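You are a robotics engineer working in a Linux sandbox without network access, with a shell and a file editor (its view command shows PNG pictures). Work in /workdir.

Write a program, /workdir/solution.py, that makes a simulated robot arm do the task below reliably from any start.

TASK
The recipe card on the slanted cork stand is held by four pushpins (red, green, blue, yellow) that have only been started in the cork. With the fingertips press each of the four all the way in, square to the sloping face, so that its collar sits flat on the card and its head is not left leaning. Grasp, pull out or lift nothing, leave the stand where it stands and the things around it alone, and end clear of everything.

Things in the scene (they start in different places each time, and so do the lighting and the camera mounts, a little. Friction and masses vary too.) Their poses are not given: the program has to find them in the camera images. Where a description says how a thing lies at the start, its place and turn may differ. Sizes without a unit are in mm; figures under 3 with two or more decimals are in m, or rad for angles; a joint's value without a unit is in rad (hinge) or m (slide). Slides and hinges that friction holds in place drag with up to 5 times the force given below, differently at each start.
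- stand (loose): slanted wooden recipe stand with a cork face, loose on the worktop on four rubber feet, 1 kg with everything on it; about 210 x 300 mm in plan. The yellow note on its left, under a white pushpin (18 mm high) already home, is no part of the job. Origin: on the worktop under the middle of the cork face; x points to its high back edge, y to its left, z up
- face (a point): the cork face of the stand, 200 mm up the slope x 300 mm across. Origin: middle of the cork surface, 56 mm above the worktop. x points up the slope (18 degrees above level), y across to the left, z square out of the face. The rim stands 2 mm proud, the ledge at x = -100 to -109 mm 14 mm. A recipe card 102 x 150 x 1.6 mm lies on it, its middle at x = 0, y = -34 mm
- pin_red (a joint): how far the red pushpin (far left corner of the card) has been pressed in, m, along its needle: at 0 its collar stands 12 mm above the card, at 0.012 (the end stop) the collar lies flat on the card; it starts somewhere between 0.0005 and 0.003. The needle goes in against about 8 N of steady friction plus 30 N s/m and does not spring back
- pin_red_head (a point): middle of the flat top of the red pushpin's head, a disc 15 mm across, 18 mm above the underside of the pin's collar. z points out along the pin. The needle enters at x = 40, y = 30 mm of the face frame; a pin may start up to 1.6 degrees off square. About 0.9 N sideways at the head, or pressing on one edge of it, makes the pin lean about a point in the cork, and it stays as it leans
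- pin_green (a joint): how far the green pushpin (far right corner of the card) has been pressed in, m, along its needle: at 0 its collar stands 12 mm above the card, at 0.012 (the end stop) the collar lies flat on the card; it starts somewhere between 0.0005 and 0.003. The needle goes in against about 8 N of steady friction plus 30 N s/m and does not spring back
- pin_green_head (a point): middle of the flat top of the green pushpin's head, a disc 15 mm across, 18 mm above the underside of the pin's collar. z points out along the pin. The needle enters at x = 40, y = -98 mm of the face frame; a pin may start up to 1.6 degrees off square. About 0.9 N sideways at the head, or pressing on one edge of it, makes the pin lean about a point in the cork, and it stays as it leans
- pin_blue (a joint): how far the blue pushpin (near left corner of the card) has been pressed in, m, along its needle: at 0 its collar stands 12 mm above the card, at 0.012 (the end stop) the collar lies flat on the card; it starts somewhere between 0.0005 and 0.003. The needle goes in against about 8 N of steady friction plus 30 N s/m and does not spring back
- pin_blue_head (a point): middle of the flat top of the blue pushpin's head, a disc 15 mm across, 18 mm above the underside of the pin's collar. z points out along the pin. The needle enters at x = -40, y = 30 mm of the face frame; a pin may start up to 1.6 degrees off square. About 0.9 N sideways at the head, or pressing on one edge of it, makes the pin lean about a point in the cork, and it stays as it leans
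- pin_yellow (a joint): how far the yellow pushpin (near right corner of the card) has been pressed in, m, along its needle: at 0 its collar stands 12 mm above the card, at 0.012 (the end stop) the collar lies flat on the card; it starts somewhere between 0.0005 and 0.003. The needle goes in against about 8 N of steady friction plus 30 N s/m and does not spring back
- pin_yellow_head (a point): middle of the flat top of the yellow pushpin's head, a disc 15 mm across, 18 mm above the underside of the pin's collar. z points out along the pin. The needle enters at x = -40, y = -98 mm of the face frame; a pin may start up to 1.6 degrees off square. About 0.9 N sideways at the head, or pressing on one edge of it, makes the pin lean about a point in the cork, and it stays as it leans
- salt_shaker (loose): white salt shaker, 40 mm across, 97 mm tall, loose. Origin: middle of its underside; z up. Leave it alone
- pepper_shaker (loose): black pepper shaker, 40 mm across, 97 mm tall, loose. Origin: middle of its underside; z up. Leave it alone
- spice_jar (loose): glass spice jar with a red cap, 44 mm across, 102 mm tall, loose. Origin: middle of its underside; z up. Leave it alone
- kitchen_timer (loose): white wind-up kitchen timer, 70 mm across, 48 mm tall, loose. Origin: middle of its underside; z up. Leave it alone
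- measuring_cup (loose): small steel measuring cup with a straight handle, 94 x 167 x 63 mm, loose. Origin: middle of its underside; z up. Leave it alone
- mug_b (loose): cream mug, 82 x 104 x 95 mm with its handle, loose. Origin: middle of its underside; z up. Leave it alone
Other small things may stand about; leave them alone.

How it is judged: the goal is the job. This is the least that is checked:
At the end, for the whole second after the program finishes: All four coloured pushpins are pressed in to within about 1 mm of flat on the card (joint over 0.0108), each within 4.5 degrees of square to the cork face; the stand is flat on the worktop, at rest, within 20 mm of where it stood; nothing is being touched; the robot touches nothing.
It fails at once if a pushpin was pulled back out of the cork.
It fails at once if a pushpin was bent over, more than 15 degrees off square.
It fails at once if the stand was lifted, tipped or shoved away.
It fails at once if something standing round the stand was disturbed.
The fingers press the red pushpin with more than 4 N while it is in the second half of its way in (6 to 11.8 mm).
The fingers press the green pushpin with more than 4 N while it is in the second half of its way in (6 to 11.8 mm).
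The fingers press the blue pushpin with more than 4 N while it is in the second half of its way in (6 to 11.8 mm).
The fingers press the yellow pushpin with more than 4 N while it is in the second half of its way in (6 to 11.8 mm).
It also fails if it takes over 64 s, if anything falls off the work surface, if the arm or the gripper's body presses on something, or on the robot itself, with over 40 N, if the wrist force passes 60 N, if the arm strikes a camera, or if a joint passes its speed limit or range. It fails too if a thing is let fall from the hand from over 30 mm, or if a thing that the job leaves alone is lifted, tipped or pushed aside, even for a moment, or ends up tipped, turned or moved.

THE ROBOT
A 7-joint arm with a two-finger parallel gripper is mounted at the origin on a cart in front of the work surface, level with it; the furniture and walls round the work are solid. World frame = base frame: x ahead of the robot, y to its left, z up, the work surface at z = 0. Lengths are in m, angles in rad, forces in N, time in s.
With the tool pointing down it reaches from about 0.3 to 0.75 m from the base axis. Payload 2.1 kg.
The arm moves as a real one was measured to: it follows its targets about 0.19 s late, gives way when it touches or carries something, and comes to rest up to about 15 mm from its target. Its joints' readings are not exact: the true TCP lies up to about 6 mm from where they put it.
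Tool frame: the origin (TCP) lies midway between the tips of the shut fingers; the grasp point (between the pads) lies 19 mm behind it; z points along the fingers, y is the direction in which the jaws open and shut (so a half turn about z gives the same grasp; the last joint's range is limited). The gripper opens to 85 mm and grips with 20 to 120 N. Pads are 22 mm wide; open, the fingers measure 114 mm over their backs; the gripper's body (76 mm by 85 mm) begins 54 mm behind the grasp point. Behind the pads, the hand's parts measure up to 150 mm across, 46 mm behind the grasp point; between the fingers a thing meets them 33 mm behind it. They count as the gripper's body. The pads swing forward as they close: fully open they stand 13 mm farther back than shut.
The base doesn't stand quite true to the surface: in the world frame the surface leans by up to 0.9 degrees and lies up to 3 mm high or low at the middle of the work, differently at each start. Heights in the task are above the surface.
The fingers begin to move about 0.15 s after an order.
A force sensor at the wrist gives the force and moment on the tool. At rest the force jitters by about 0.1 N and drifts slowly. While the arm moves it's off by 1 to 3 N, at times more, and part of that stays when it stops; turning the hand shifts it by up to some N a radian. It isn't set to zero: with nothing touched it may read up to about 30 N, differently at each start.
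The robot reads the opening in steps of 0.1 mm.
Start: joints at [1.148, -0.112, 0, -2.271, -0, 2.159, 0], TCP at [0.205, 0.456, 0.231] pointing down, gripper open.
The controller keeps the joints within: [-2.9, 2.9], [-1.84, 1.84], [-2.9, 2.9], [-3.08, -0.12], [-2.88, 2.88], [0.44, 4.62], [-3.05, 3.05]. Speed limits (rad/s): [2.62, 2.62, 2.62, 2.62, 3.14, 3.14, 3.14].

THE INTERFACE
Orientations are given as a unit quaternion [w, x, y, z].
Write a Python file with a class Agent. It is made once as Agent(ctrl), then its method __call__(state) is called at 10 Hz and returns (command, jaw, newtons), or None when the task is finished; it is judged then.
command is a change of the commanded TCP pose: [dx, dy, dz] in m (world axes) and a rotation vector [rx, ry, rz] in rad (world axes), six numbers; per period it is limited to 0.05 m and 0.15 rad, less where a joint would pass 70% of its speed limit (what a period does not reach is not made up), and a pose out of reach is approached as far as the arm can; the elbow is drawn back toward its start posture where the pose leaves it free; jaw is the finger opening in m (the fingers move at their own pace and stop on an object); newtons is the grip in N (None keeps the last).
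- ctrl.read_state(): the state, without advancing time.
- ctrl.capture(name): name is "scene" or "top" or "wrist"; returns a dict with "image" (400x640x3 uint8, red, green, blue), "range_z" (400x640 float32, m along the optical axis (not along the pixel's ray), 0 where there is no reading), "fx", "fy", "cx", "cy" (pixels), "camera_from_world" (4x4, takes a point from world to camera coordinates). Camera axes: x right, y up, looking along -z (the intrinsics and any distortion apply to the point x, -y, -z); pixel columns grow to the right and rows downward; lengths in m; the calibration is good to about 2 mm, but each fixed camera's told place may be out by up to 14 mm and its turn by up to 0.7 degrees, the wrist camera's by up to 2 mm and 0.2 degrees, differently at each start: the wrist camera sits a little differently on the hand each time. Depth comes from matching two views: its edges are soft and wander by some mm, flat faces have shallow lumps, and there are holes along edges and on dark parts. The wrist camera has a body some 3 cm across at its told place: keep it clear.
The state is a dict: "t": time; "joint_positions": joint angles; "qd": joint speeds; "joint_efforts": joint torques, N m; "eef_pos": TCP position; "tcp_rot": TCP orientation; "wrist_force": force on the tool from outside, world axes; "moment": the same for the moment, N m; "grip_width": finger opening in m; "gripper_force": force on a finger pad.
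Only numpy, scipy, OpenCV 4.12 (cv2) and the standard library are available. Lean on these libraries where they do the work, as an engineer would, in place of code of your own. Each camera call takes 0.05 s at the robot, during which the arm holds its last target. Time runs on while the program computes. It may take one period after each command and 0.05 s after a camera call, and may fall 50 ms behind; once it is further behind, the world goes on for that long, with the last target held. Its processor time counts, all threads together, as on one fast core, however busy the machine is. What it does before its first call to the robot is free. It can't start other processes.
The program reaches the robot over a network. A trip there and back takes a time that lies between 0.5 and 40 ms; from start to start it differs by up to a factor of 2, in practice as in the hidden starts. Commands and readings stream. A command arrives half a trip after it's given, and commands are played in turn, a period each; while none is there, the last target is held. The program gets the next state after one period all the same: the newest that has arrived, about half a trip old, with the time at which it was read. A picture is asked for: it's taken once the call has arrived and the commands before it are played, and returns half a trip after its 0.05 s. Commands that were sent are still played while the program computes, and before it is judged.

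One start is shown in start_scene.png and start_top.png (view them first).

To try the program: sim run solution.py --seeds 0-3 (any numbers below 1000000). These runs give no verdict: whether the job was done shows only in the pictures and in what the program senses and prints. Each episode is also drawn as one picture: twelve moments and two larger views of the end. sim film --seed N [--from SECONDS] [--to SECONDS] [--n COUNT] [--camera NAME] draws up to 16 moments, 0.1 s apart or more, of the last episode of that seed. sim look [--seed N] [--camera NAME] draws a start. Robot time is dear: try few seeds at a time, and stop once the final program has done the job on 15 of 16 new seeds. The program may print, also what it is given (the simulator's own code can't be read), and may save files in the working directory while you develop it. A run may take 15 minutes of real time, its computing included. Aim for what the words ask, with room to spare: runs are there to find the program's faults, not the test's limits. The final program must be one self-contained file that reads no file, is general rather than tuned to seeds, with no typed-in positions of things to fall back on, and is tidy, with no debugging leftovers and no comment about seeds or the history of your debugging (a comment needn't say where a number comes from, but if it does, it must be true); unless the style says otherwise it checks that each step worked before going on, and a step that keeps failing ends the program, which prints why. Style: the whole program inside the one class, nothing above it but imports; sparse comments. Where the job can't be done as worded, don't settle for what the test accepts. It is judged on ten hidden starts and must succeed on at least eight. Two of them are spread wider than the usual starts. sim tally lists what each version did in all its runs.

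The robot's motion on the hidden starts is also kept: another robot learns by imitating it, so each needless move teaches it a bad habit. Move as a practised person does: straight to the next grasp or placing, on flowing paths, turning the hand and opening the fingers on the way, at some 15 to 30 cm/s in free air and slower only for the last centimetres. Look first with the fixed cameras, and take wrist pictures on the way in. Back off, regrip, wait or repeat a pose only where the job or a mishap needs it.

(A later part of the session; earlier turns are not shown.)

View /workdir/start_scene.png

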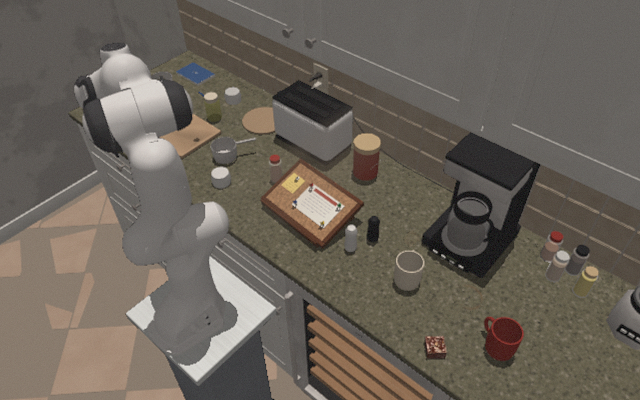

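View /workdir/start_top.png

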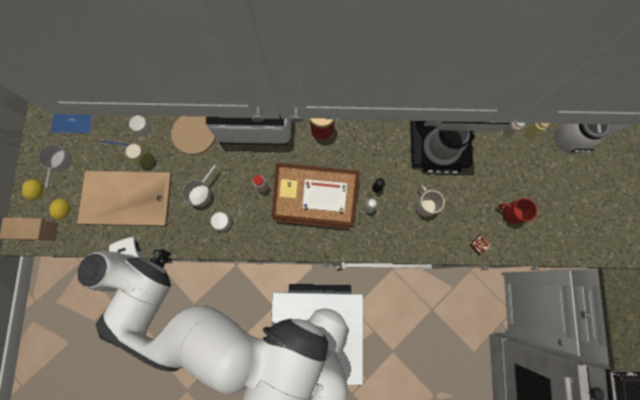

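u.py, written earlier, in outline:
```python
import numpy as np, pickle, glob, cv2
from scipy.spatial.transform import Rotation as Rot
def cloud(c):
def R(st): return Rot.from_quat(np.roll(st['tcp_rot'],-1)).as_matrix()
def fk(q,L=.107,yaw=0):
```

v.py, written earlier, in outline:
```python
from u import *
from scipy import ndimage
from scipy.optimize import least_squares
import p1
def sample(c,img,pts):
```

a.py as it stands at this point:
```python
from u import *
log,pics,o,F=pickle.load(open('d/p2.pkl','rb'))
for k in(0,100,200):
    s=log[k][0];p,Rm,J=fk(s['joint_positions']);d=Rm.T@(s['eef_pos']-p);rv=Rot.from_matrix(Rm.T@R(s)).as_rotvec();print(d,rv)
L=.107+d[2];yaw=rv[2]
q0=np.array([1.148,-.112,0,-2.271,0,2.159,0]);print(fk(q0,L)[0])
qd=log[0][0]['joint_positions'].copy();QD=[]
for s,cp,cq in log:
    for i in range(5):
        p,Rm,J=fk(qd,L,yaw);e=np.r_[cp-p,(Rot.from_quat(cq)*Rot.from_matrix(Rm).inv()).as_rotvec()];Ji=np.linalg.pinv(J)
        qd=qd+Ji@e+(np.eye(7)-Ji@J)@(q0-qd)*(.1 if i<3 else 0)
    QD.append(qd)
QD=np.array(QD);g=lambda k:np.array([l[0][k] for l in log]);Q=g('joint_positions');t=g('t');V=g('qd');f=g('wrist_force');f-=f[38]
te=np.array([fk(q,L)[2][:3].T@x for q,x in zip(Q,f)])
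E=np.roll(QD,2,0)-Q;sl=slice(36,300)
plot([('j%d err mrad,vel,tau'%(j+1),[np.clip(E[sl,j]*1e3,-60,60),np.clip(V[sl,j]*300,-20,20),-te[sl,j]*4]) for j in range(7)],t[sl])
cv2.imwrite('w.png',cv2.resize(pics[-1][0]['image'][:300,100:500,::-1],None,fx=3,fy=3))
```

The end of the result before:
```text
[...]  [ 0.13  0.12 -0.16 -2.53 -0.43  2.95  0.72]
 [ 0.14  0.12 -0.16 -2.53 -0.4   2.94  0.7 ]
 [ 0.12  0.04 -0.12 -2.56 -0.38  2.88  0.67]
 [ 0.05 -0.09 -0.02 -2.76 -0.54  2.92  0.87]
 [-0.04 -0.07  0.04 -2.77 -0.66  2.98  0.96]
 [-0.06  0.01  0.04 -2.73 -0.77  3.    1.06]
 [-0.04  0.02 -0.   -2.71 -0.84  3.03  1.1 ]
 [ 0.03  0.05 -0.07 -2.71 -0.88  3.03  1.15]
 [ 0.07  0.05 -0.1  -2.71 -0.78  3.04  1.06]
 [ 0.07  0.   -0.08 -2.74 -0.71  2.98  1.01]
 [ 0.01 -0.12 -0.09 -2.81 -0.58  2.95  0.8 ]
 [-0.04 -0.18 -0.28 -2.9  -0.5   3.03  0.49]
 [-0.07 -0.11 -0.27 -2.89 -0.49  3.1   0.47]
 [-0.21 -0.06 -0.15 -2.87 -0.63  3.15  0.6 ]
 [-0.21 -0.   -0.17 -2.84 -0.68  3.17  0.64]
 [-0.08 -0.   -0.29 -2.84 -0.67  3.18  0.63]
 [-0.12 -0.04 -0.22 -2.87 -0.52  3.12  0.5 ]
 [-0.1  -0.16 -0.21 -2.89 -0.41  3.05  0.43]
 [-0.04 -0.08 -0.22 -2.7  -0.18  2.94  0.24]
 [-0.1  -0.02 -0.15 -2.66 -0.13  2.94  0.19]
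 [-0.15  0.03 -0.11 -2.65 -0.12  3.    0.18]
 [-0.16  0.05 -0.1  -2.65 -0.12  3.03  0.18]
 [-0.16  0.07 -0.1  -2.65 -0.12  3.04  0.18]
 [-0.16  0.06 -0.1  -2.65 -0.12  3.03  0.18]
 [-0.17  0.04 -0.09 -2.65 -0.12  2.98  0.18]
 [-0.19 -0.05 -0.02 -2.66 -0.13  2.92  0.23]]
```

```bash
cd /workdir; cat > idn.py <<'E'
from u import *
from scipy.optimize import least_squares
L=.2804;q0=np.array([1.148,-.112,0,-2.271,0,2.159,0])
def target(log,gain):
    qd=log[0][0]['joint_positions'].copy();QD=[]
    for s,cp,cq in log:
        for i in range(2):
            p,Rm,J=fk(qd,L);e=np.r_[cp-p,(Rot.from_quat(cq)*Rot.from_matrix(Rm).inv()).as_rotvec()];Ji=np.linalg.pinv(J)
            qd=qd+Ji@e+(np.eye(7)-Ji@J)@((q0-qd)*(gain if i<1 else 0))
        QD.append(qd)
    return np.array(QD)
if __name__=='__main__':
  for fn in('p1','p2'):
    log=pickle.load(open('d/%s.pkl'%fn,'rb'))[0]
    g=lambda k:np.array([l[0][k] for l in log]);Q=g('joint_positions')
    N=np.array([np.linalg.svd(fk(q,L)[2])[2][-1] for q in Q])
    r=least_squares(lambda x:((target(log,x)[:-3]-Q[3:])*N[3:]).sum(1),np.array([0,0,.02,0,0,0,0]),x_scale=.01,max_nfev=15)
    print(fn,r.x,r.fun.std(),np.sqrt(((target(log,r.x)[:-3]-Q[3:])**2).mean(0)))
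E
OMP_NUM_THREADS=1 python3 idn.py
```

```text
p1 [-0.0019  0.1736  0.0518  0.4801  0.0265  0.396   0.1022] 0.0069360152472373 [0.0104 0.022  0.0083 0.0194 0.0192 0.0182 0.0216]
p2 [-0.0017  1.968   0.0323  1.6715  0.2433  0.2598 -0.0319] 0.02934290498751878 [0.0201 0.0537 0.0226 0.0243 0.0272 0.0273 0.0278]
```

```bash
cd /workdir; cat > id2.py <<'E'
from u import *
from scipy.optimize import least_squares
import sys
L=.2804
def grav(q):
    T=np.eye(4);Z=[];A=np.zeros((7,21))
    for i,((a,d,s),t) in enumerate(zip(DH,q)):
        ca,sa=(1,0) if s==0 else (0,s);c,n=np.cos(t),np.sin(t)
        T=T@np.array([[c,-n,0,a],[n*ca,c*ca,-sa,-sa*d],[n*sa,c*sa,ca,ca*d],[0,0,0,1]]);Z.append(T[:3,2])
        for k in range(3):A[:i+1,3*i+k]=np.cross(np.array(Z),T[:3,k])[:,2]
    return A
def load(fn):
    log=pickle.load(open(fn,'rb'))[0];D=[]
    for k in range(36,len(log)):
        s=log[k][0]
        if s['t']-log[k-3][0]['t']>.31:continue
        J=fk(s['joint_positions'],L)[2];Ji=np.linalg.pinv(J)
        e=[Ji@np.r_[log[k-j][1]-s['eef_pos'],(Rot.from_quat(log[k-j][2])*Rot.from_matrix(R(s)).inv()).as_rotvec()] for j in(1,2,3)]
        D.append((np.array(e),J,np.linalg.svd(J)[2][-1],s['qd'],s['joint_efforts'],grav(s['joint_positions']),J[:3].T@(s['wrist_force']-log[37][0]['wrist_force'])))
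    return D
E,J,N,V,T,G,X=map(np.array,zip(*sum([load(f) for f in sys.argv[1:]],[])))
def res(x,full=False):
    K=np.diag(x[:7])+np.einsum('nai,a,naj->nij',J,np.repeat(x[7:9],3),J)
    D=np.diag(x[9:16])+np.einsum('nai,a,naj->nij',J,np.repeat(x[16:18],3),J)
    e=E[:,0]*(1-x[18]-x[19])+E[:,1]*x[18]+E[:,2]*x[19]
    r=T-G@x[20:]-np.einsum('nij,nj->ni',K,e)+np.einsum('nij,nj->ni',D,V)
    n=N*x[:7];n/=np.linalg.norm(n,axis=1)[:,None]
    return (r-n*(r*n).sum(1)[:,None]).ravel()
r=least_squares(res,np.r_[40,30,50,25,35,25,10,400,15,4,6,5,5,3,2,1,37,2,.3,0,np.zeros(21)],loss='soft_l1',f_scale=.2,x_scale='jac',max_nfev=100)
x=r.x;print(x[:9],x[9:18],x[18:20],r.fun.reshape(-1,7).std(0))
fr=T-G@x[20:]+X
for j in range(7):
    b=[-1,-.15,-.06,-.03,-.015,-.007,.007,.015,.03,.06,.15,1]
    print(j+1,['%.2f/%.2f'%(fr[m,j].mean(),fr[m,j].std()) if m.sum()>2 else '-' for m in[(V[:,j]>l)&(V[:,j]<h) for l,h in zip(b,b[1:])]])
E
OMP_NUM_THREADS=1 python3 id2.py d/p1.pkl d/p2.pkl
```

```text
[ 84.584   42.095   85.0627  25.2037  25.3233  20.9867  10.3069 264.2578  -0.8204] [ 8.2407  7.2469  7.7766  4.3355  1.2003 -0.4157  0.8153 16.9845  1.6109] [0.6672 0.2386] [0.1569 0.1734 0.1387 0.2197 0.3226 0.154  0.0949]
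1 ['-1.00/0.53', '-0.85/0.33', '-0.98/0.23', '-0.93/0.21', '-0.94/0.31', '-0.31/0.69', '0.76/0.22', '0.80/0.24', '0.71/0.24', '0.58/0.15', '0.39/0.21']
2 ['-1.48/0.34', '-1.66/0.37', '-1.47/0.31', '-1.55/0.33', '-1.71/0.40', '-0.51/0.77', '0.15/0.39', '-0.08/0.64', '-0.12/0.39', '0.11/0.39', '-0.17/0.46']
3 ['-0.67/0.57', '-0.99/0.24', '-0.80/0.25', '-0.80/0.20', '-0.75/0.17', '0.04/0.61', '0.76/0.17', '0.82/0.19', '0.83/0.24', '0.82/0.28', '0.96/0.35']
4 ['-0.27/0.46', '-0.39/0.32', '-0.22/0.28', '-0.28/0.27', '-0.37/0.18', '0.63/0.66', '1.31/0.24', '1.17/0.24', '1.10/0.30', '1.22/0.59', '1.12/0.46']
5 ['-0.71/0.08', '-0.70/0.07', '-0.68/0.06', '-0.65/0.03', '-0.67/0.05', '-0.03/0.56', '1.06/0.05', '1.05/0.05', '1.07/0.08', '1.03/0.10', '1.04/0.08']
6 ['-0.55/0.07', '-0.45/0.15', '-0.55/0.19', '-0.51/0.19', '-0.33/0.07', '0.31/0.58', '1.08/0.11', '1.06/0.16', '1.00/0.16', '0.87/0.20', '0.84/0.11']
7 ['-0.40/0.05', '-0.40/0.04', '-0.39/0.04', '-0.40/0.04', '-0.41/0.04', '-0.02/0.23', '0.28/0.04', '0.29/0.04', '0.28/0.04', '0.25/0.04', '0.26/0.07']
```

```bash
cd /workdir; python3 - <<'E'
s=open('id2.py').read()
s=s.replace("    r=T-G@x[20:]-","    e=e+JI@x[41:47]\n    r=T-G@x[20:41]-").replace("np.zeros(21)]","np.zeros(27)]").replace("G@x[20:]","G@x[20:41]").replace("def res(","JI=np.linalg.pinv(J)\ndef res(").replace("x[18:20],","x[18:20],x[41:],")
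s+='''
rr=r.fun.reshape(-1,7)
plot([('r%d'%(j+1),[rr[:,j],fr[:,j]]) for j in range(7)],np.arange(len(rr))*.1)
'''
open('id2.py','w').write(s)
E
OMP_NUM_THREADS=1 python3 id2.py d/p1.pkl | head -1;OMP_NUM_THREADS=1 python3 id2.py d/p2.pkl | head -1; OMP_NUM_THREADS=1 python3 id2.py d/p1.pkl d/p2.pkl
```

View /workdir/o.png

```text
[ 43.7135  44.5934  41.6902  35.2384  32.4558  26.2717  10.7404 188.5745   8.7631] [ 2.0467  7.6936  4.1259  6.2938  2.5241  1.5412  1.0675 12.8477  1.5074] [0.2885 0.3688] [ 0.0019 -0.0004  0.0043 -0.0056 -0.0102  0.0078] [0.0946 0.0761 0.0969 0.1337 0.0926 0.1321 0.0597]
[ 63.5833  41.1098  91.1164  22.8888  24.3159  20.6184  11.0263 274.8577  -3.8658] [ 4.2712  6.7811  8.6975  3.8479  0.8795 -0.9742  0.8577 19.563   1.0118] [0.8103 0.1677] [ 0.0009 -0.0007 -0.0008 -0.0003  0.0014 -0.0061] [0.1389 0.169  0.0886 0.2074 0.3366 0.1544 0.1066]
[ 82.4737  42.5277  89.2364  24.0286  26.9277  20.9664  11.1541 263.1981  -0.3934] [ 7.5945  7.3155  8.1092  3.9887  1.489  -0.3517  0.9566 17.1597  1.5857] [0.6365 0.2553] [-0.0002 -0.0001  0.0004  0.0007 -0.0002 -0.0069] [0.1568 0.1696 0.128  0.2164 0.3216 0.1518 0.0979]
1 ['-1.00/0.53', '-0.85/0.33', '-0.98/0.23', '-0.93/0.21', '-0.94/0.31', '-0.31/0.69', '0.76/0.22', '0.80/0.24', '0.71/0.24', '0.58/0.15', '0.39/0.21']
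2 ['-1.56/0.34', '-1.78/0.37', '-1.61/0.31', '-1.67/0.30', '-1.82/0.40', '-0.62/0.76', '0.03/0.38', '-0.19/0.64', '-0.22/0.37', '0.01/0.38', '-0.29/0.46']
3 ['-0.68/0.57', '-0.98/0.24', '-0.80/0.25', '-0.81/0.20', '-0.76/0.17', '0.03/0.61', '0.76/0.17', '0.82/0.19', '0.83/0.24', '0.82/0.28', '0.96/0.35']
4 ['-0.25/0.47', '-0.36/0.32', '-0.21/0.27', '-0.29/0.26', '-0.34/0.18', '0.63/0.64', '1.29/0.22', '1.17/0.23', '1.11/0.28', '1.22/0.57', '1.13/0.46']
5 ['-0.72/0.08', '-0.70/0.09', '-0.67/0.05', '-0.65/0.04', '-0.66/0.05', '-0.07/0.55', '0.99/0.08', '0.99/0.07', '1.05/0.11', '1.04/0.11', '1.02/0.11']
6 ['-0.58/0.07', '-0.49/0.15', '-0.59/0.18', '-0.56/0.19', '-0.39/0.07', '0.25/0.58', '1.00/0.12', '1.01/0.16', '0.96/0.15', '0.85/0.20', '0.82/0.10']
7 ['-0.34/0.04', '-0.34/0.04', '-0.33/0.04', '-0.34/0.03', '-0.35/0.04', '0.04/0.23', '0.34/0.04', '0.34/0.03', '0.34/0.04', '0.32/0.04', '0.31/0.06']
```

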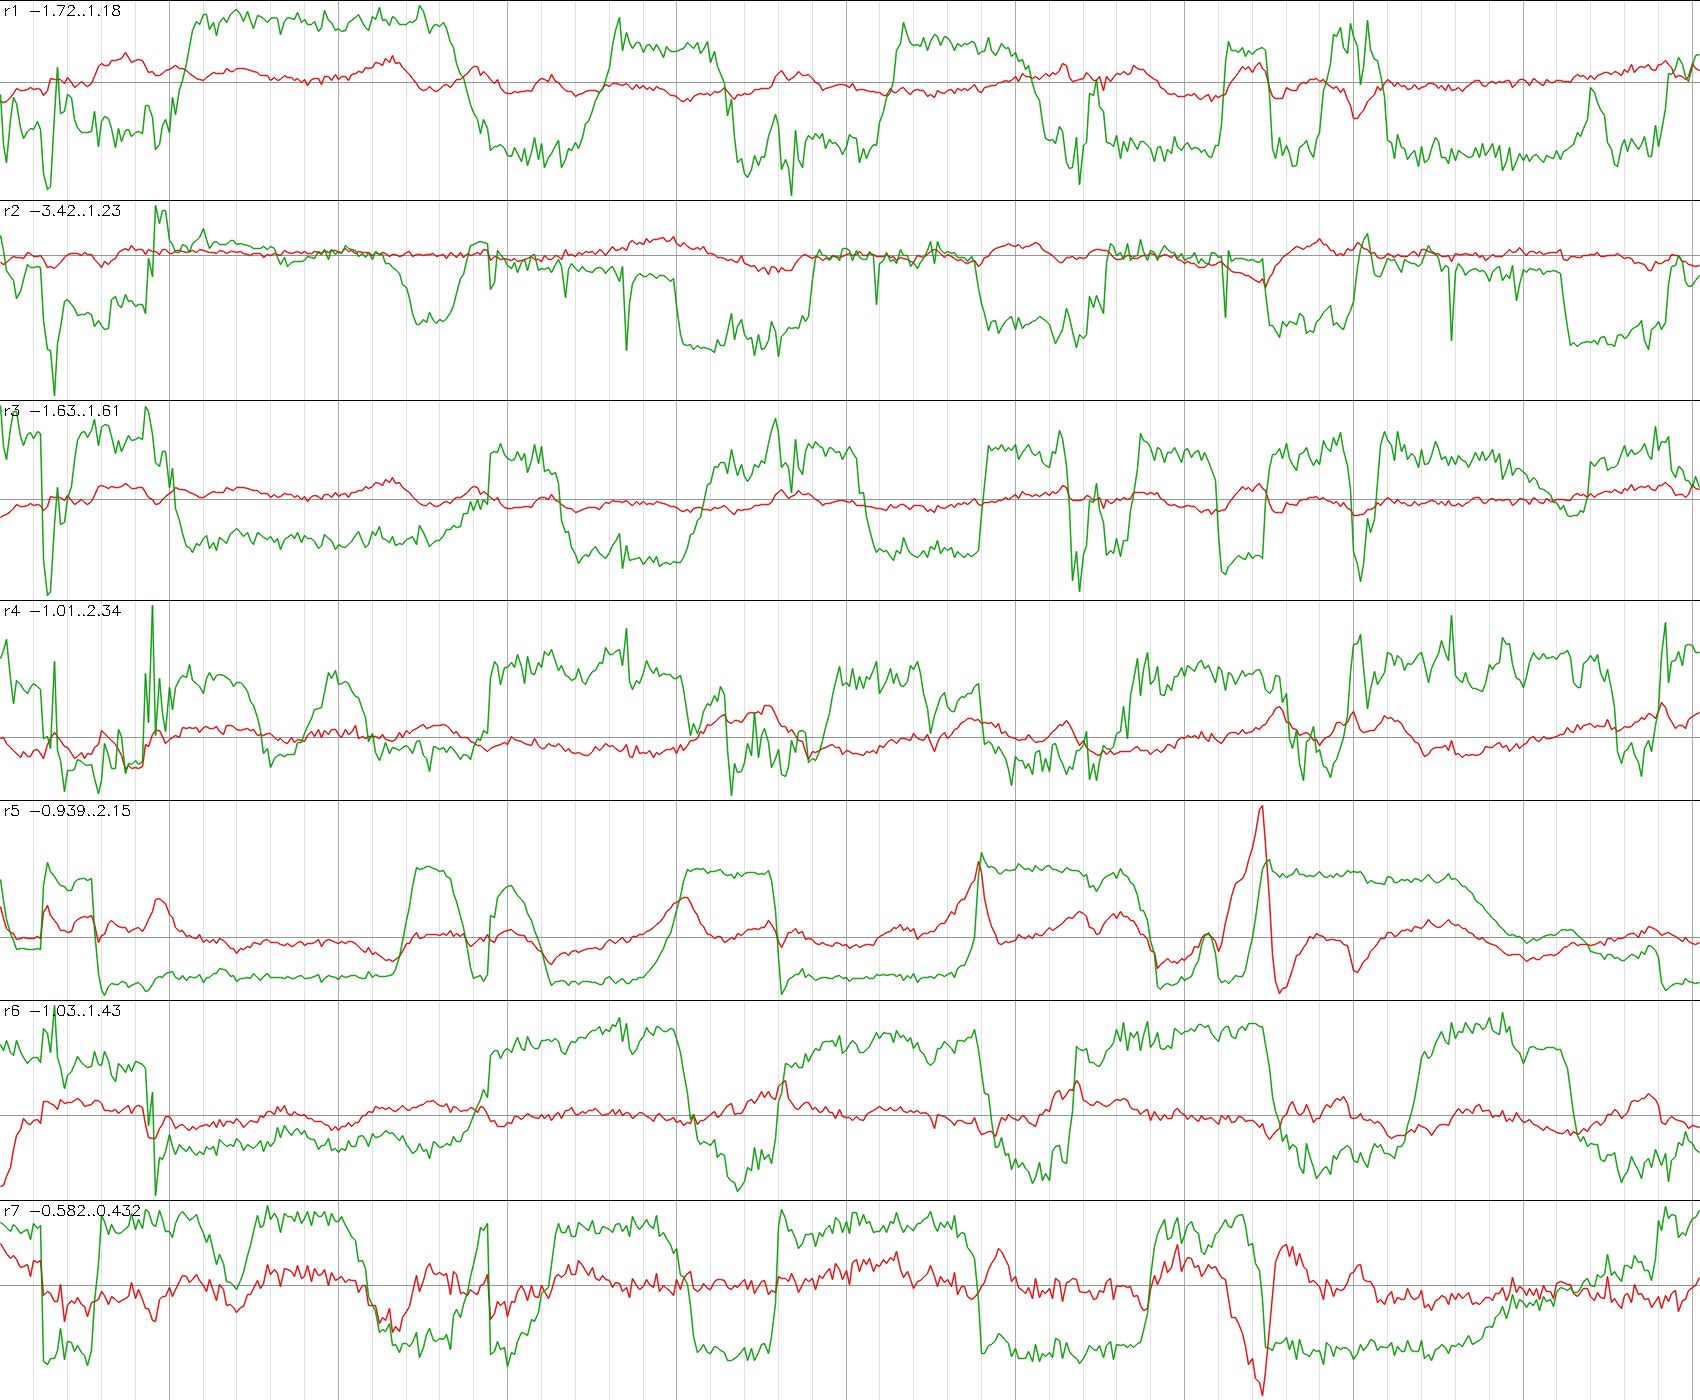

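```bash
cd /workdir; python3 - <<'E'
s=open('id2.py').read()
s=s[:s.index('def load')]+'''
def ik(q,cp,cq):
    for i in range(4):
        p,Rm,J=fk(q,L);q=q+np.linalg.pinv(J)@np.r_[cp-p,(Rot.from_quat(cq)*Rot.from_matrix(Rm).inv()).as_rotvec()]
    return q,np.linalg.svd(J)[2][-1]
log=[];use=[]
for f in sys.argv[1:]:
    l=pickle.load(open(f,'rb'))[0];use+=[len(log)+k for k in range(30,len(l)) if l[k][0]['t']-l[k-3][0]['t']<.31];log+=l
use=np.array(use);g=lambda k:np.array([l[0][k] for l in log])[use]
Q,V,T=g('joint_positions'),g('qd'),g('joint_efforts');J=np.array([fk(q,L)[2] for q in Q]);G=np.array([grav(q) for q in Q]);JI=np.linalg.pinv(J)
X=np.array([[np.r_[log[k-j][1]-log[k][0]['eef_pos'],(Rot.from_quat(log[k-j][2])*Rot.from_matrix(R(log[k][0])).inv()).as_rotvec()] for j in(1,2,3)] for k in use])
S=Q.copy();x=np.r_[40,30,50,25,35,25,10,400,15,4,6,5,5,3,2,1,37,2,.3,0,np.zeros(27)]
for it in range(4):
    S,N=map(np.array,zip(*[ik(q,*log[k-2][1:]) for q,k in zip(S,use)]))
    E=np.array([[ik(q,*log[k-j][1:])[0] for j in(1,2,3)] for q,k in zip(S,use)])-Q[:,None]
    def res(x,full=False):
        w=[1-x[18]-x[19],x[18],x[19]]
        D=np.diag(x[9:16])+np.einsum('nai,a,naj->nij',J,np.repeat(x[16:18],3),J)
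        e=np.einsum('k,nkj->nj',w,E)+JI@x[41:];ex=np.einsum('k,nkj->nj',w,X)+x[41:]
        r=T-G@x[20:41]-x[:7]*e-np.einsum('nai,na->ni',J,ex*np.repeat(x[7:9],3))+np.einsum('nij,nj->ni',D,V)
        n=N*x[:7];a=(r*n).sum(1)/(n*n).sum(1)
        return a if full else (r-n*a[:,None]).ravel()
    r=least_squares(res,x,loss='soft_l1',f_scale=.2,x_scale='jac',max_nfev=50);x=r.x
    print(x[:9],x[9:18],x[18:20],x[41:],r.fun.reshape(-1,7).std(0));S=S+N*res(x,True)[:,None]
rr=r.fun.reshape(-1,7)
plot([('r%d'%(j+1),[rr[:,j]]) for j in (1,3,4,5)]+[('q%d'%(j+1),[S[:,j],Q[:,j]]) for j in(0,2,4)],np.arange(len(rr))*.1)
'''
open('id3.py','w').write(s)
E
OMP_NUM_THREADS=1 python3 id3.py d/p1.pkl d/p2.pkl
```

View /workdir/o.png

```text
[ 82.4113  42.4116  93.0186  23.2988  31.287   21.9889  12.1509 260.9486   0.3001] [ 8.9965  7.5524  8.7568  4.0155  2.8097  0.706   1.3122 20.3907  1.1724] [0.8724 0.0899] [-0.0017  0.0001 -0.0005  0.0025  0.0008 -0.0099] [0.1592 0.144  0.1362 0.2234 0.1699 0.1459 0.0703]
[ 82.6804  42.3854  93.0162  23.2329  31.1546  22.0276  12.1296 261.4412   0.1764] [ 8.826   7.5419  8.5029  3.9254  2.7842  0.7455  1.3075 20.8641  1.1035] [0.8775 0.0882] [-0.0017  0.0001 -0.0005  0.0025  0.0008 -0.0098] [0.1593 0.1433 0.1414 0.224  0.1734 0.1448 0.0713]
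[ 82.6995  42.3877  93.0278  23.23    31.1546  22.028   12.1306 261.4518   0.1727] [ 8.8186  7.5401  8.4942  3.9218  2.7826  0.7447  1.307  20.8587  1.1034] [0.8755 0.0895] [-0.0017  0.0001 -0.0005  0.0025  0.0008 -0.0098] [0.1592 0.1433 0.1416 0.224  0.1734 0.1448 0.0713]
[ 82.6992  42.3876  93.0275  23.2301  31.1546  22.028   12.1306 261.4517   0.1728] [ 8.8187  7.5402  8.4943  3.9219  2.7826  0.7447  1.307  20.8589  1.1034] [0.8755 0.0895] [-0.0017  0.0001 -0.0005  0.0025  0.0008 -0.0098] [0.1592 0.1433 0.1416 0.224  0.1734 0.1448 0.0713]
```

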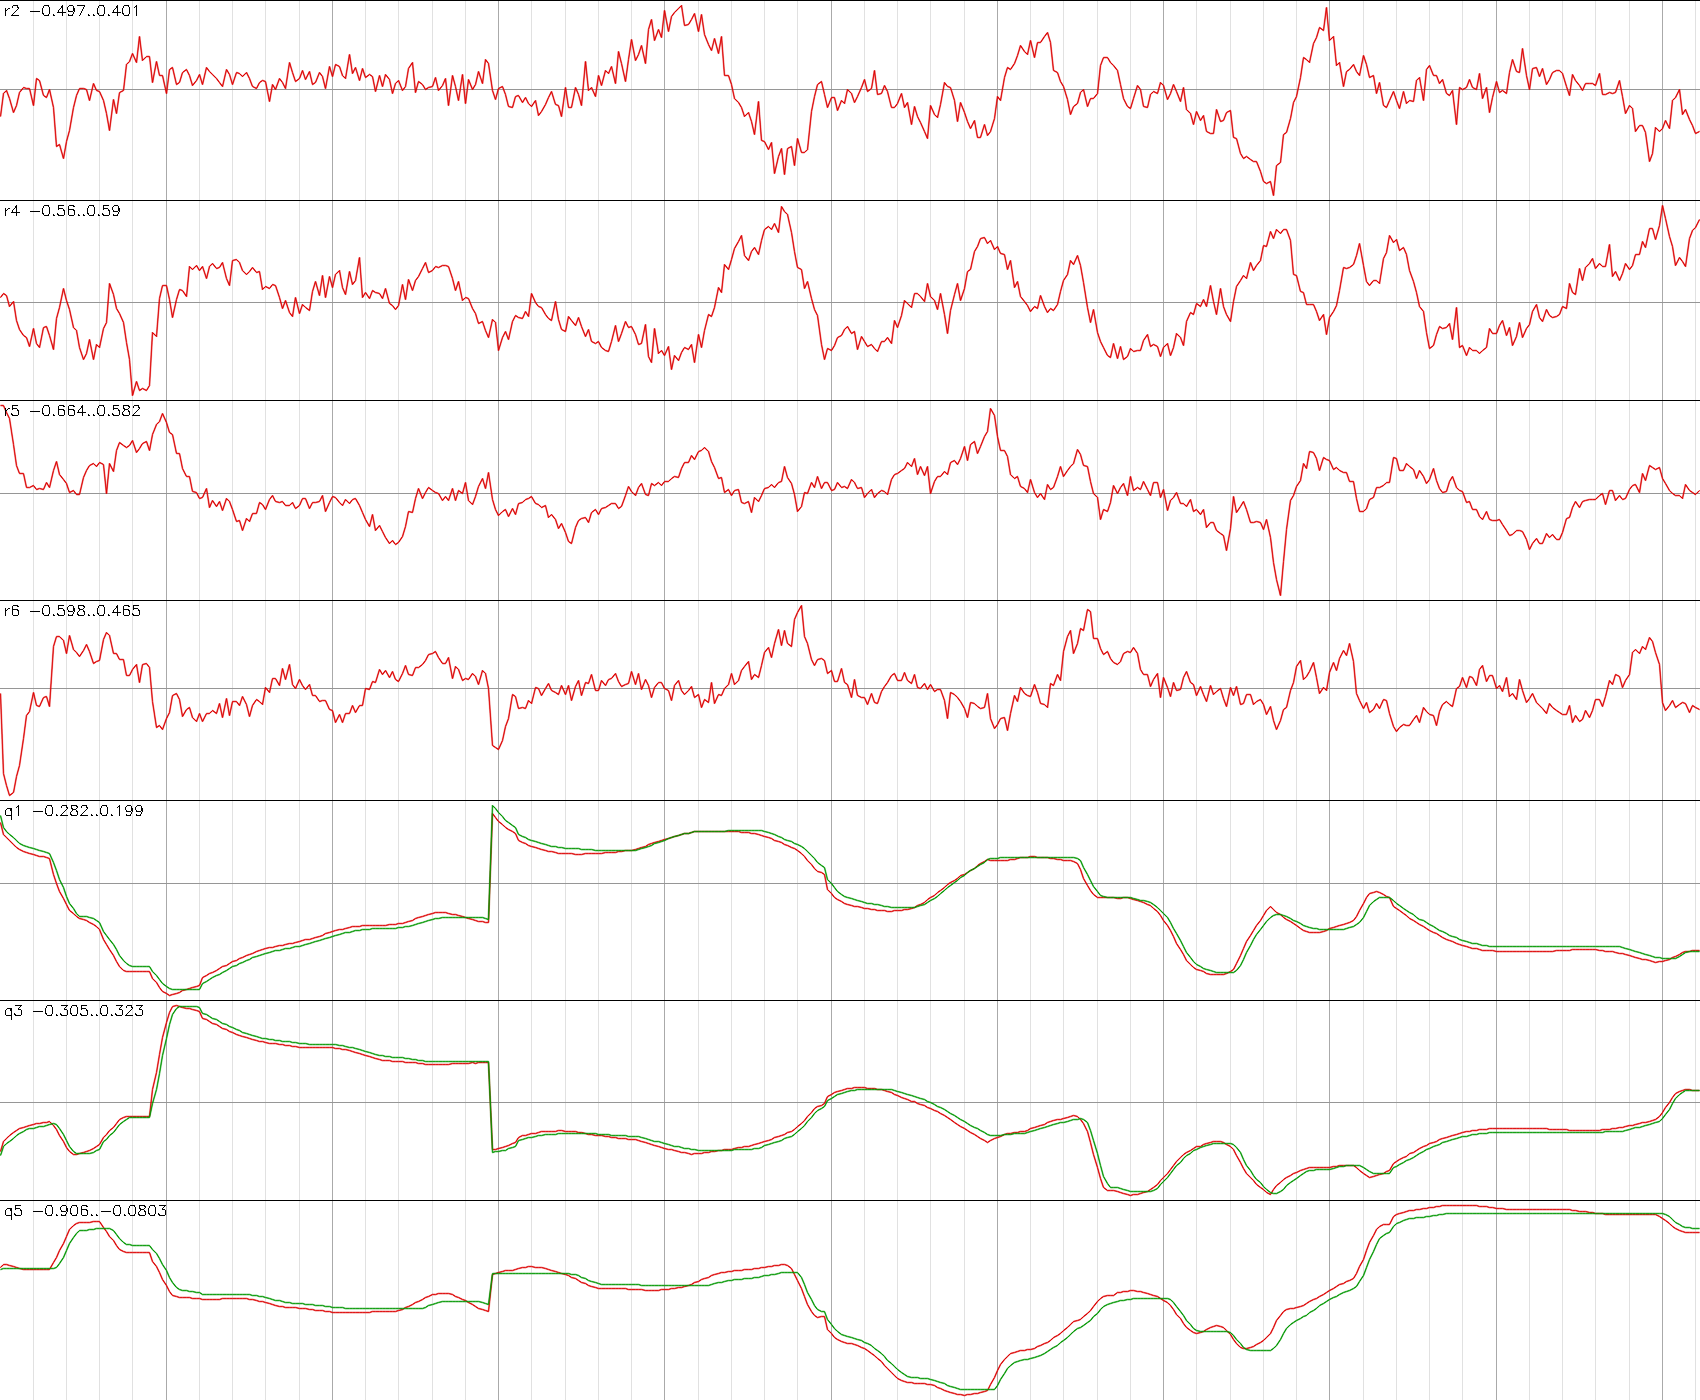

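```bash
cd /workdir; python3 - <<'E'
s=open('id3.py').read()
s=s.replace("S=Q.copy()","J=np.array([fk(q,.107)[2] for q in Q])\nS=Q.copy()").replace("ex=np.einsum('k,nkj->nj',w,X)+x[41:]","ex=np.einsum('nij,nj->ni',J,e)")
s+="\npickle.dump((S,use),open('d/S.pkl','wb'))\n"
open('id3.py','w').write(s)
E
OMP_NUM_THREADS=1 python3 id3.py d/p1.pkl d/p2.pkl
```

```text
[ 39.9618  29.6853  49.5252  25.3373  35.0077  25.4985  10.0154 403.3405  14.9556] [ 4.0264  6.2392  4.9381  5.0507  3.0969  2.2709  1.1191 36.9168  1.7799] [0.9136 0.0542] [-0.0003  0.0001  0.0015 -0.0007 -0.0039 -0.0027] [0.0643 0.0471 0.0494 0.0502 0.0858 0.035  0.0387]
[ 39.9977  29.5465  50.4338  25.6219  34.9271  25.4974   9.9642 404.2877  14.8875] [ 3.8328  6.1586  4.7142  5.0805  3.1067  2.2718  1.1141 37.5143  1.7297] [0.9037 0.0601] [-0.0004  0.0001  0.0014 -0.0007 -0.0038 -0.0027] [0.0638 0.0462 0.065  0.0504 0.0911 0.0351 0.0389]
[ 39.9766  29.5435  50.4035  25.6227  34.9288  25.499    9.9654 404.3171  14.8844] [ 3.8245  6.1578  4.7102  5.08    3.1066  2.2719  1.1142 37.5209  1.7285] [0.9035 0.0603] [-0.0004  0.0001  0.0014 -0.0007 -0.0038 -0.0027] [0.0637 0.0462 0.0651 0.0504 0.091  0.035  0.0389]
[ 39.977   29.5435  50.4042  25.6227  34.9288  25.499    9.9654 404.3164  14.8844] [ 3.8246  6.1579  4.7103  5.08    3.1066  2.2719  1.1142 37.5209  1.7285] [0.9035 0.0603] [-0.0004  0.0001  0.0014 -0.0007 -0.0038 -0.0027] [0.0637 0.0462 0.0651 0.0504 0.091  0.035  0.0389]
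```

```bash
cd /workdir; cat > idn.py <<'E'
from u import *
L=.2804;q0=np.array([1.148,-.112,0,-2.271,0,2.159,0])
def target(log,gain,mode,lam=0):
    qd=q0.copy();QD=[];p0,R0,_=fk(q0,L);dp=p0-log[0][0]['eef_pos'];dR=R(log[0][0]).T@R0
    for s,cp,cq in log:
        for i in range(3):
            p,Rm,J=fk(qd,L);e=np.r_[cp+dp-p,Rot.from_matrix(Rot.from_quat(cq).as_matrix()@dR@Rm.T).as_rotvec()];Ji=np.linalg.pinv(J)
            qd=qd+Ji@e+(np.eye(7)-Ji@J)@((q0-qd)*mode*(gain if i<1 else 0))
        QD.append(qd)
    return np.array(QD)
S,use=pickle.load(open('d/S.pkl','rb'));logs=[pickle.load(open('d/%s.pkl'%fn,'rb'))[0] for fn in('p1','p2')]
for mode in([0,0,1,0,0,0,0],[0,1,1,1,1,1,1],[0,1,1,1,1,1,0],[0,1,1,1,0,0,0],[0,0,1,0,1,0,0]):
  for gain in(.01,.02,.03,.05,.07,.1):
    T=np.vstack([target(l,gain,np.array(mode)) for l in logs])[use];print(mode,gain,np.sqrt(((T-S)**2).mean(0)))
E
OMP_NUM_THREADS=1 python3 idn.py
cat > a.py <<'E'
from v import *
log,pics,o,F=pickle.load(open('d/p1.pkl','rb'))
o=o+F@[0,-.034,.0016];o,F=card(pics[2][0],o,F,True)
ims=[np.full((900,400,3),255,'u1') for i in range(4)]
for im in ims:
    for k in range(0,36,2):cv2.line(im,(0,880-k*25),(400,880-k*25),(220 if k%10 else 150,)*3);cv2.line(im,(k*25,0),(k*25,900),(220,)*3)
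for i in(2,3,4,5,6):
    c=pics[i][0];o,F=card(c,o,F,False);P=((cloud(c)-o)@F)[c['range_z']>0]*1e3
    for im,xy in zip(ims,((40,64),(-40,64),(-40,-64),(40,-64))):
        r=np.linalg.norm(P[:,:2]-xy,axis=1)
        for a,z in zip(r[r<12],P[r<12,2]):cv2.circle(im,(int(a*25),int(880-z*25)),2,[(0,0,0),(255,0,0),(0,150,0),(0,0,255),(200,0,200)][i-2],-1)
cv2.imwrite('o.png',np.hstack(ims))
E
python3 a.py >/dev/null
```

View /workdir/o.png

```text
[0, 0, 1, 0, 0, 0, 0] 0.01 [0.1495 0.0185 0.1525 0.0158 0.0712 0.0133 0.0589]
[0, 0, 1, 0, 0, 0, 0] 0.02 [0.1004 0.0186 0.1048 0.0158 0.0547 0.0126 0.0487]
[0, 0, 1, 0, 0, 0, 0] 0.03 [0.0881 0.0186 0.0924 0.0159 0.0531 0.0127 0.048 ]
[0, 0, 1, 0, 0, 0, 0] 0.05 [0.0912 0.0186 0.0947 0.0163 0.0577 0.0131 0.0508]
[0, 0, 1, 0, 0, 0, 0] 0.07 [0.1009 0.0186 0.1038 0.0165 0.0633 0.0135 0.0544]
[0, 0, 1, 0, 0, 0, 0] 0.1 [0.1131 0.0185 0.1158 0.0168 0.0695 0.014  0.0585]
[0, 1, 1, 1, 1, 1, 1] 0.01 [0.1378 0.0186 0.1376 0.0157 0.0663 0.0122 0.0545]
[0, 1, 1, 1, 1, 1, 1] 0.02 [0.1016 0.019  0.1056 0.0156 0.0488 0.0116 0.042 ]
[0, 1, 1, 1, 1, 1, 1] 0.03 [0.1154 0.0194 0.1226 0.016  0.0567 0.0119 0.0464]
[0, 1, 1, 1, 1, 1, 1] 0.05 [0.15   0.0198 0.1591 0.0167 0.0758 0.0127 0.0588]
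[0, 1, 1, 1, 1, 1, 1] 0.07 [0.1737 0.0197 0.1829 0.0172 0.0891 0.0132 0.0679]
[0, 1, 1, 1, 1, 1, 1] 0.1 [0.1999 0.0195 0.2082 0.0177 0.1052 0.0139 0.0793]
[0, 1, 1, 1, 1, 1, 0] 0.01 [0.1366 0.0185 0.138  0.0157 0.0663 0.0126 0.0552]
[0, 1, 1, 1, 1, 1, 0] 0.02 [0.078  0.0186 0.0809 0.0156 0.0455 0.0117 0.0421]
[0, 1, 1, 1, 1, 1, 0] 0.03 [0.0625 0.0187 0.0666 0.0157 0.0436 0.0116 0.0409]
[0, 1, 1, 1, 1, 1, 0] 0.05 [0.0675 0.0187 0.0728 0.0161 0.0495 0.0117 0.0442]
[0, 1, 1, 1, 1, 1, 0] 0.07 [0.0789 0.0187 0.085  0.0162 0.0554 0.0118 0.0476]
[0, 1, 1, 1, 1, 1, 0] 0.1 [0.0922 0.0186 0.0999 0.0163 0.0617 0.012  0.0512]
[0, 1, 1, 1, 0, 0, 0] 0.01 [0.1506 0.0185 0.1538 0.0159 0.0716 0.0134 0.0592]
[0, 1, 1, 1, 0, 0, 0] 0.02 [0.1031 0.0186 0.1076 0.0158 0.0555 0.0128 0.0492]
[0, 1, 1, 1, 0, 0, 0] 0.03 [0.0914 0.0186 0.0958 0.016  0.0538 0.0128 0.0485]
[0, 1, 1, 1, 0, 0, 0] 0.05 [0.095  0.0186 0.0984 0.0163 0.0584 0.0133 0.0514]
[0, 1, 1, 1, 0, 0, 0] 0.07 [0.1049 0.0185 0.1077 0.0165 0.0641 0.0137 0.0551]
[0, 1, 1, 1, 0, 0, 0] 0.1 [0.1175 0.0185 0.1197 0.0168 0.0705 0.0143 0.0594]
[0, 0, 1, 0, 1, 0, 0] 0.01 [0.1336 0.0186 0.1347 0.0156 0.0651 0.0124 0.0542]
[0, 0, 1, 0, 1, 0, 0] 0.02 [0.0775 0.0187 0.0804 0.0155 0.0445 0.0115 0.041 ]
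[0, 0, 1, 0, 1, 0, 0] 0.03 [0.0678 0.0188 0.0724 0.0158 0.0442 0.0114 0.0406]
[0, 0, 1, 0, 1, 0, 0] 0.05 [0.0795 0.0188 0.0855 0.0161 0.0526 0.0116 0.0454]
[0, 0, 1, 0, 1, 0, 0] 0.07 [0.0931 0.0188 0.0999 0.0163 0.0599 0.0117 0.0498]
[0, 0, 1, 0, 1, 0, 0] 0.1 [0.1085 0.0187 0.1166 0.0165 0.0679 0.0119 0.0547]
```

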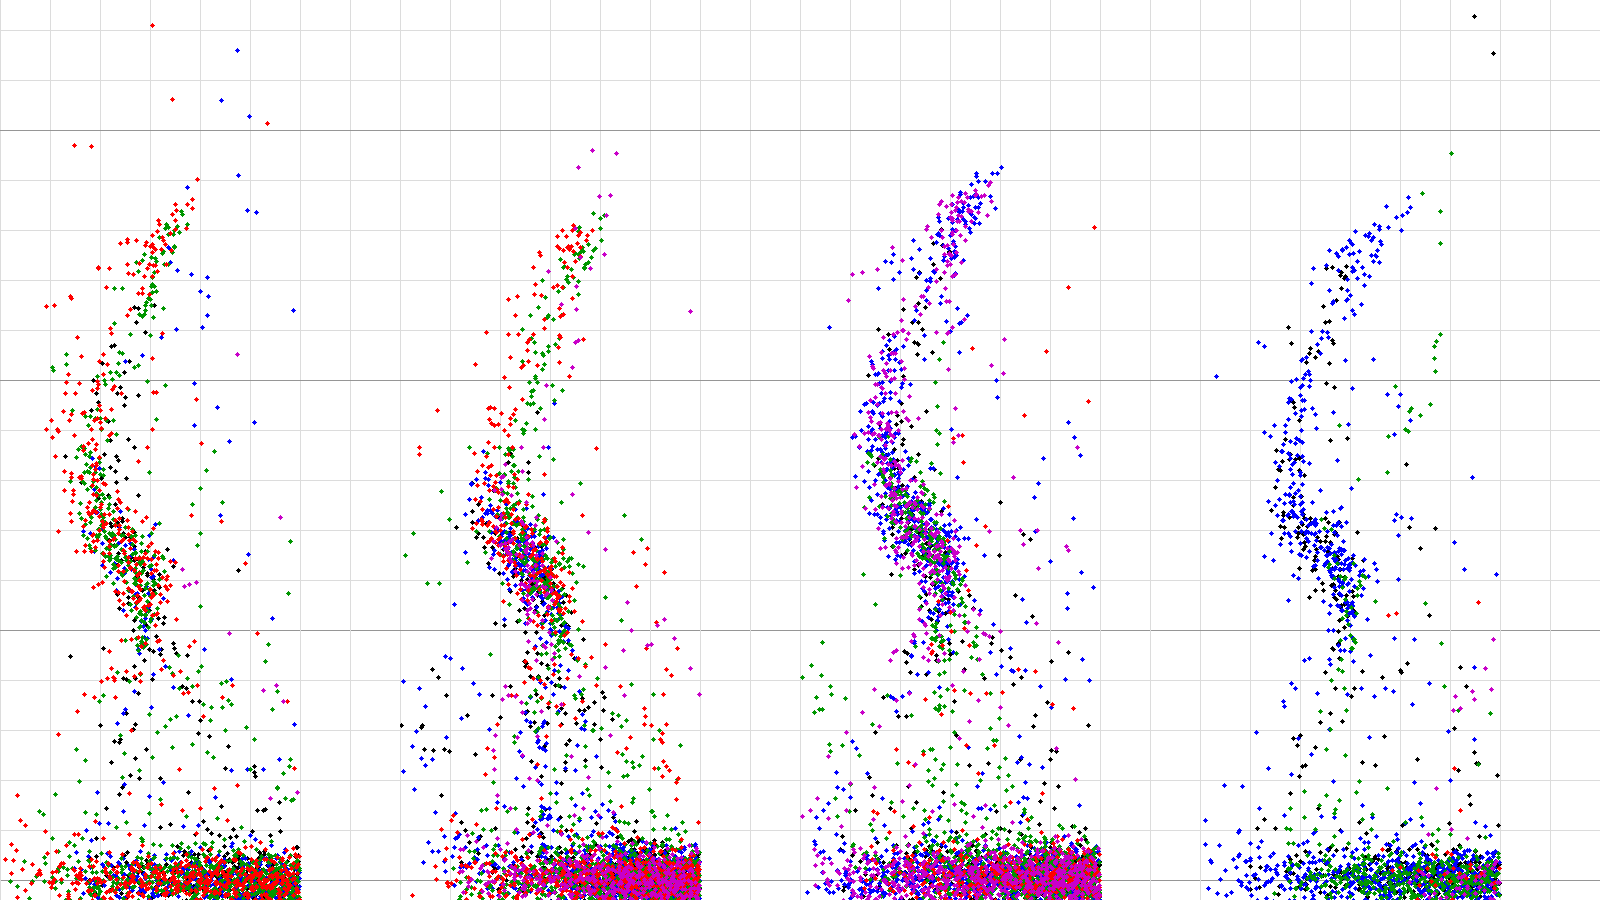

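```bash
cd /workdir; python3 - <<'E'
s=open('idn.py').read()
s=s[:s.index('for mode in')]+'''
from scipy.optimize import least_squares
f=lambda x:(np.vstack([target(l,1,np.array([x[0],x[1],x[1],x[1],x[2],x[1],x[3]])) for l in logs])[use-2]-S)
r=least_squares(lambda x:f(x).ravel(),[0,.035,.035,0],x_scale=.01,max_nfev=10);print(r.x,f(r.x).std(0))
'''
open('idn.py','w').write(s)
E
OMP_NUM_THREADS=1 python3 idn.py
cat > lean.py <<'E'
# dev tool: fit a rendered pin silhouette to wrist colour pictures
from v import *
from scipy.optimize import minimize
import io,contextlib
XY={'red':(40,64),'blue':(-40,64),'yellow':(-40,-64),'green':(40,-64)}
PROF=np.array([[6,0],[6,1.8],[3.9,4.2],[3.6,8],[4.4,12],[6,15],[7.5,16.8],[7.5,17.6]])
TH=np.linspace(0,2*np.pi,33);SS=5;PIV=5.
def proj(c,o,F,p):
    T=c['camera_from_world'];q=(o+p@F.T*1e-3)@T[:3,:3].T+T[:3,3]
    return np.stack([c['cx']-c['fx']*q[...,0]/q[...,2],c['cy']+c['fy']*q[...,1]/q[...,2]],-1)
class View:
    def __init__(s,c,o,F,name,h):
        s.a=c,o,F;s.xy=XY[name]
        uv=s.pts([0,0,h],PROF).reshape(-1,2);s.lo=np.floor(uv.min(0)).astype(int)-6;s.hi=np.ceil(uv.max(0)).astype(int)+7
        s.ok=(s.lo>=0).all() and (s.hi<[640,400]).all()
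        if not s.ok:return
        sl=np.s_[s.lo[1]:s.hi[1],s.lo[0]:s.hi[0]];s.im=im=c['image'][sl].astype('f4')
        s.ok=((((cloud(c)[sl]-o)@F[:,2])>.033)&(c['range_z'][sl]>0)).mean()<.01
        r,g,b=np.moveaxis(im+2,2,0);ramp=lambda x,a,b:np.clip((x-a)/(b-a),0,1)
        s.m={'red':ramp(g/r,.55,.35),'blue':ramp(r/b,.9,.6),'green':ramp(r/g,.92,.6),'yellow':ramp(b/g,.55,.3)*ramp(g/r,.70,.78)}[name]
    def pts(s,x,prof):
        p=np.stack([prof[:,:1]*np.cos(TH),prof[:,:1]*np.sin(TH),prof[:,1:]+0*TH+x[2]+PIV],-1)
        return proj(*s.a,p@Rot.from_rotvec(np.radians([-x[1],x[0],0])).as_matrix().T+[*s.xy,-PIV])
    def render(s,x,prof=PROF):
        uv=(s.pts(x,prof)-s.lo+.5)*SS-.5;q=np.stack([uv[:-1,:-1],uv[:-1,1:],uv[1:,1:],uv[1:,:-1]],2).reshape(-1,4,2)
        a,b=q[:,2]-q[:,0],q[:,3]-q[:,1];im=np.zeros((s.hi-s.lo)[::-1]*SS,'u1')
        for k in np.round(q[a[:,0]*b[:,1]-a[:,1]*b[:,0]<0]*16).astype('i4'):cv2.fillConvexPoly(im,k,255,8,4)
        return cv2.GaussianBlur(cv2.resize(im.astype('f4')/255,None,fx=1/SS,fy=1/SS,interpolation=cv2.INTER_AREA),(0,0),.6)
    def cost(s,x,prof=PROF):return ((np.clip((s.render(x,prof)-.35)/.5,0,1)-s.m)**2).sum()
def fit(vs,h,prof=PROF):
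    x=np.array([0,0,h],float)
    for st in(3,1):
        r=minimize(lambda x:sum(v.cost(x,prof) for v in vs),x,method='Nelder-Mead',options=dict(initial_simplex=np.vstack([x,x+st*np.eye(3)]),xatol=.05,fatol=.05));x=r.x
    return r.x,r.fun/len(vs)
def frames(pics,o,F):
    out=[]
    with contextlib.redirect_stdout(io.StringIO()):
        for c in pics:
            a=card(c,o,F,False);out.append((c,*card(c,*a,False)))
    return out
def tile(v,x):
    g=lambda m:np.repeat(m[...,None]*255,3,2)
    return np.vstack([cv2.resize(i,(150,120),interpolation=0) for i in(v.im[...,::-1],g(v.m),g(v.render(x)))])
if __name__=='__main__':
    log,pics,o,F=pickle.load(open('d/p1.pkl','rb'))
    o,F=card(pics[2][0],o+F@[0,-.034,.0016],F,True);fr=frames([p[0] for p in pics],o,F);T=[];A=[]
    for n in XY:
        vs=[v for v in(View(*f,n,10) for f in fr) if v.ok];x,e=fit(vs,10);print(n,x,e,[fit([v],10)[0].round(1) for v in vs]);T+=[tile(v,x) for v in vs[-3:]];A.append((vs,x))
    cv2.imwrite('o.png',np.hstack(T))
    log,pics,o,F=pickle.load(open('d/p2.pkl','rb'));f=frames([pics[-1][0]],o,F)[0]
    for n in XY:print(n,fit([View(*f,n,0)],0))
E
OMP_NUM_THREADS=1 python3 lean.py
```

View /workdir/o.png

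```text
[ 0.002   0.0522 -0.0171  0.0582] [0.0508 0.001  0.0513 0.0035 0.033  0.0029 0.0254]
(0.10389227420091629, 0.15204103291034698) 1.329022765159607
thr 0.635 tiltdiff [-0.0502  0.0586] [(126, np.float64(0.08)), (40, np.float64(0.45)), (62, np.float64(0.34)), (72, np.float64(0.25))]
red [-0.4973 -0.6993 10.8484] 24.37734603881836 [array([0.7, 1.6, 7.9]), array([-0.5, -0.8, 10.9])]
blue [ 1.3966 -0.6263  9.8181] 22.08747100830078 [array([1. , 0. , 9.7]), array([ 1.3,  1.2, 11.3]), array([ 5.4, -1.1,  5.9]), array([ 1.5, -0.2, 10.9]), array([ 1.2, -0.8,  9.7]), array([ 1. , -1.2, 10.2])]
yellow [ 0.2055 -0.3118 11.2354] 19.805896759033203 [array([-0.6, -1.4, 10.9]), array([-0.9,  2.1, 12.4]), array([-0.9,  2.6, 13.9]), array([ 0.1, -0.1, 11.2]), array([-0.2, -0.5, 11. ]), array([ 1.1, -0.4, 11. ])]
green [-1.2352  1.424  10.6104] 11.16246223449707 [array([-3.7,  2.5, 12.2]), array([-0.9,  2.1, 10.8]), array([-2.2,  2.8, 12.2]), array([-0.7,  0.3,  9.8])]
red (array([-2.1256, -2.2368, -1.3273]), np.float64(30.590232849121094))
blue (array([ -9.8939, -15.3466,  -0.502 ]), np.float64(22.07731056213379))
yellow (array([-7.0099, -0.702 , -0.2879]), np.float64(16.592445373535156))
green (array([-4.5532,  1.5512,  0.2783]), np.float64(10.148222923278809))
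[ WARN:0@3.214] global loadsave.cpp:1063 imwrite_ Unsupported depth image for selected encoder is fallbacked to CV_8U.
```

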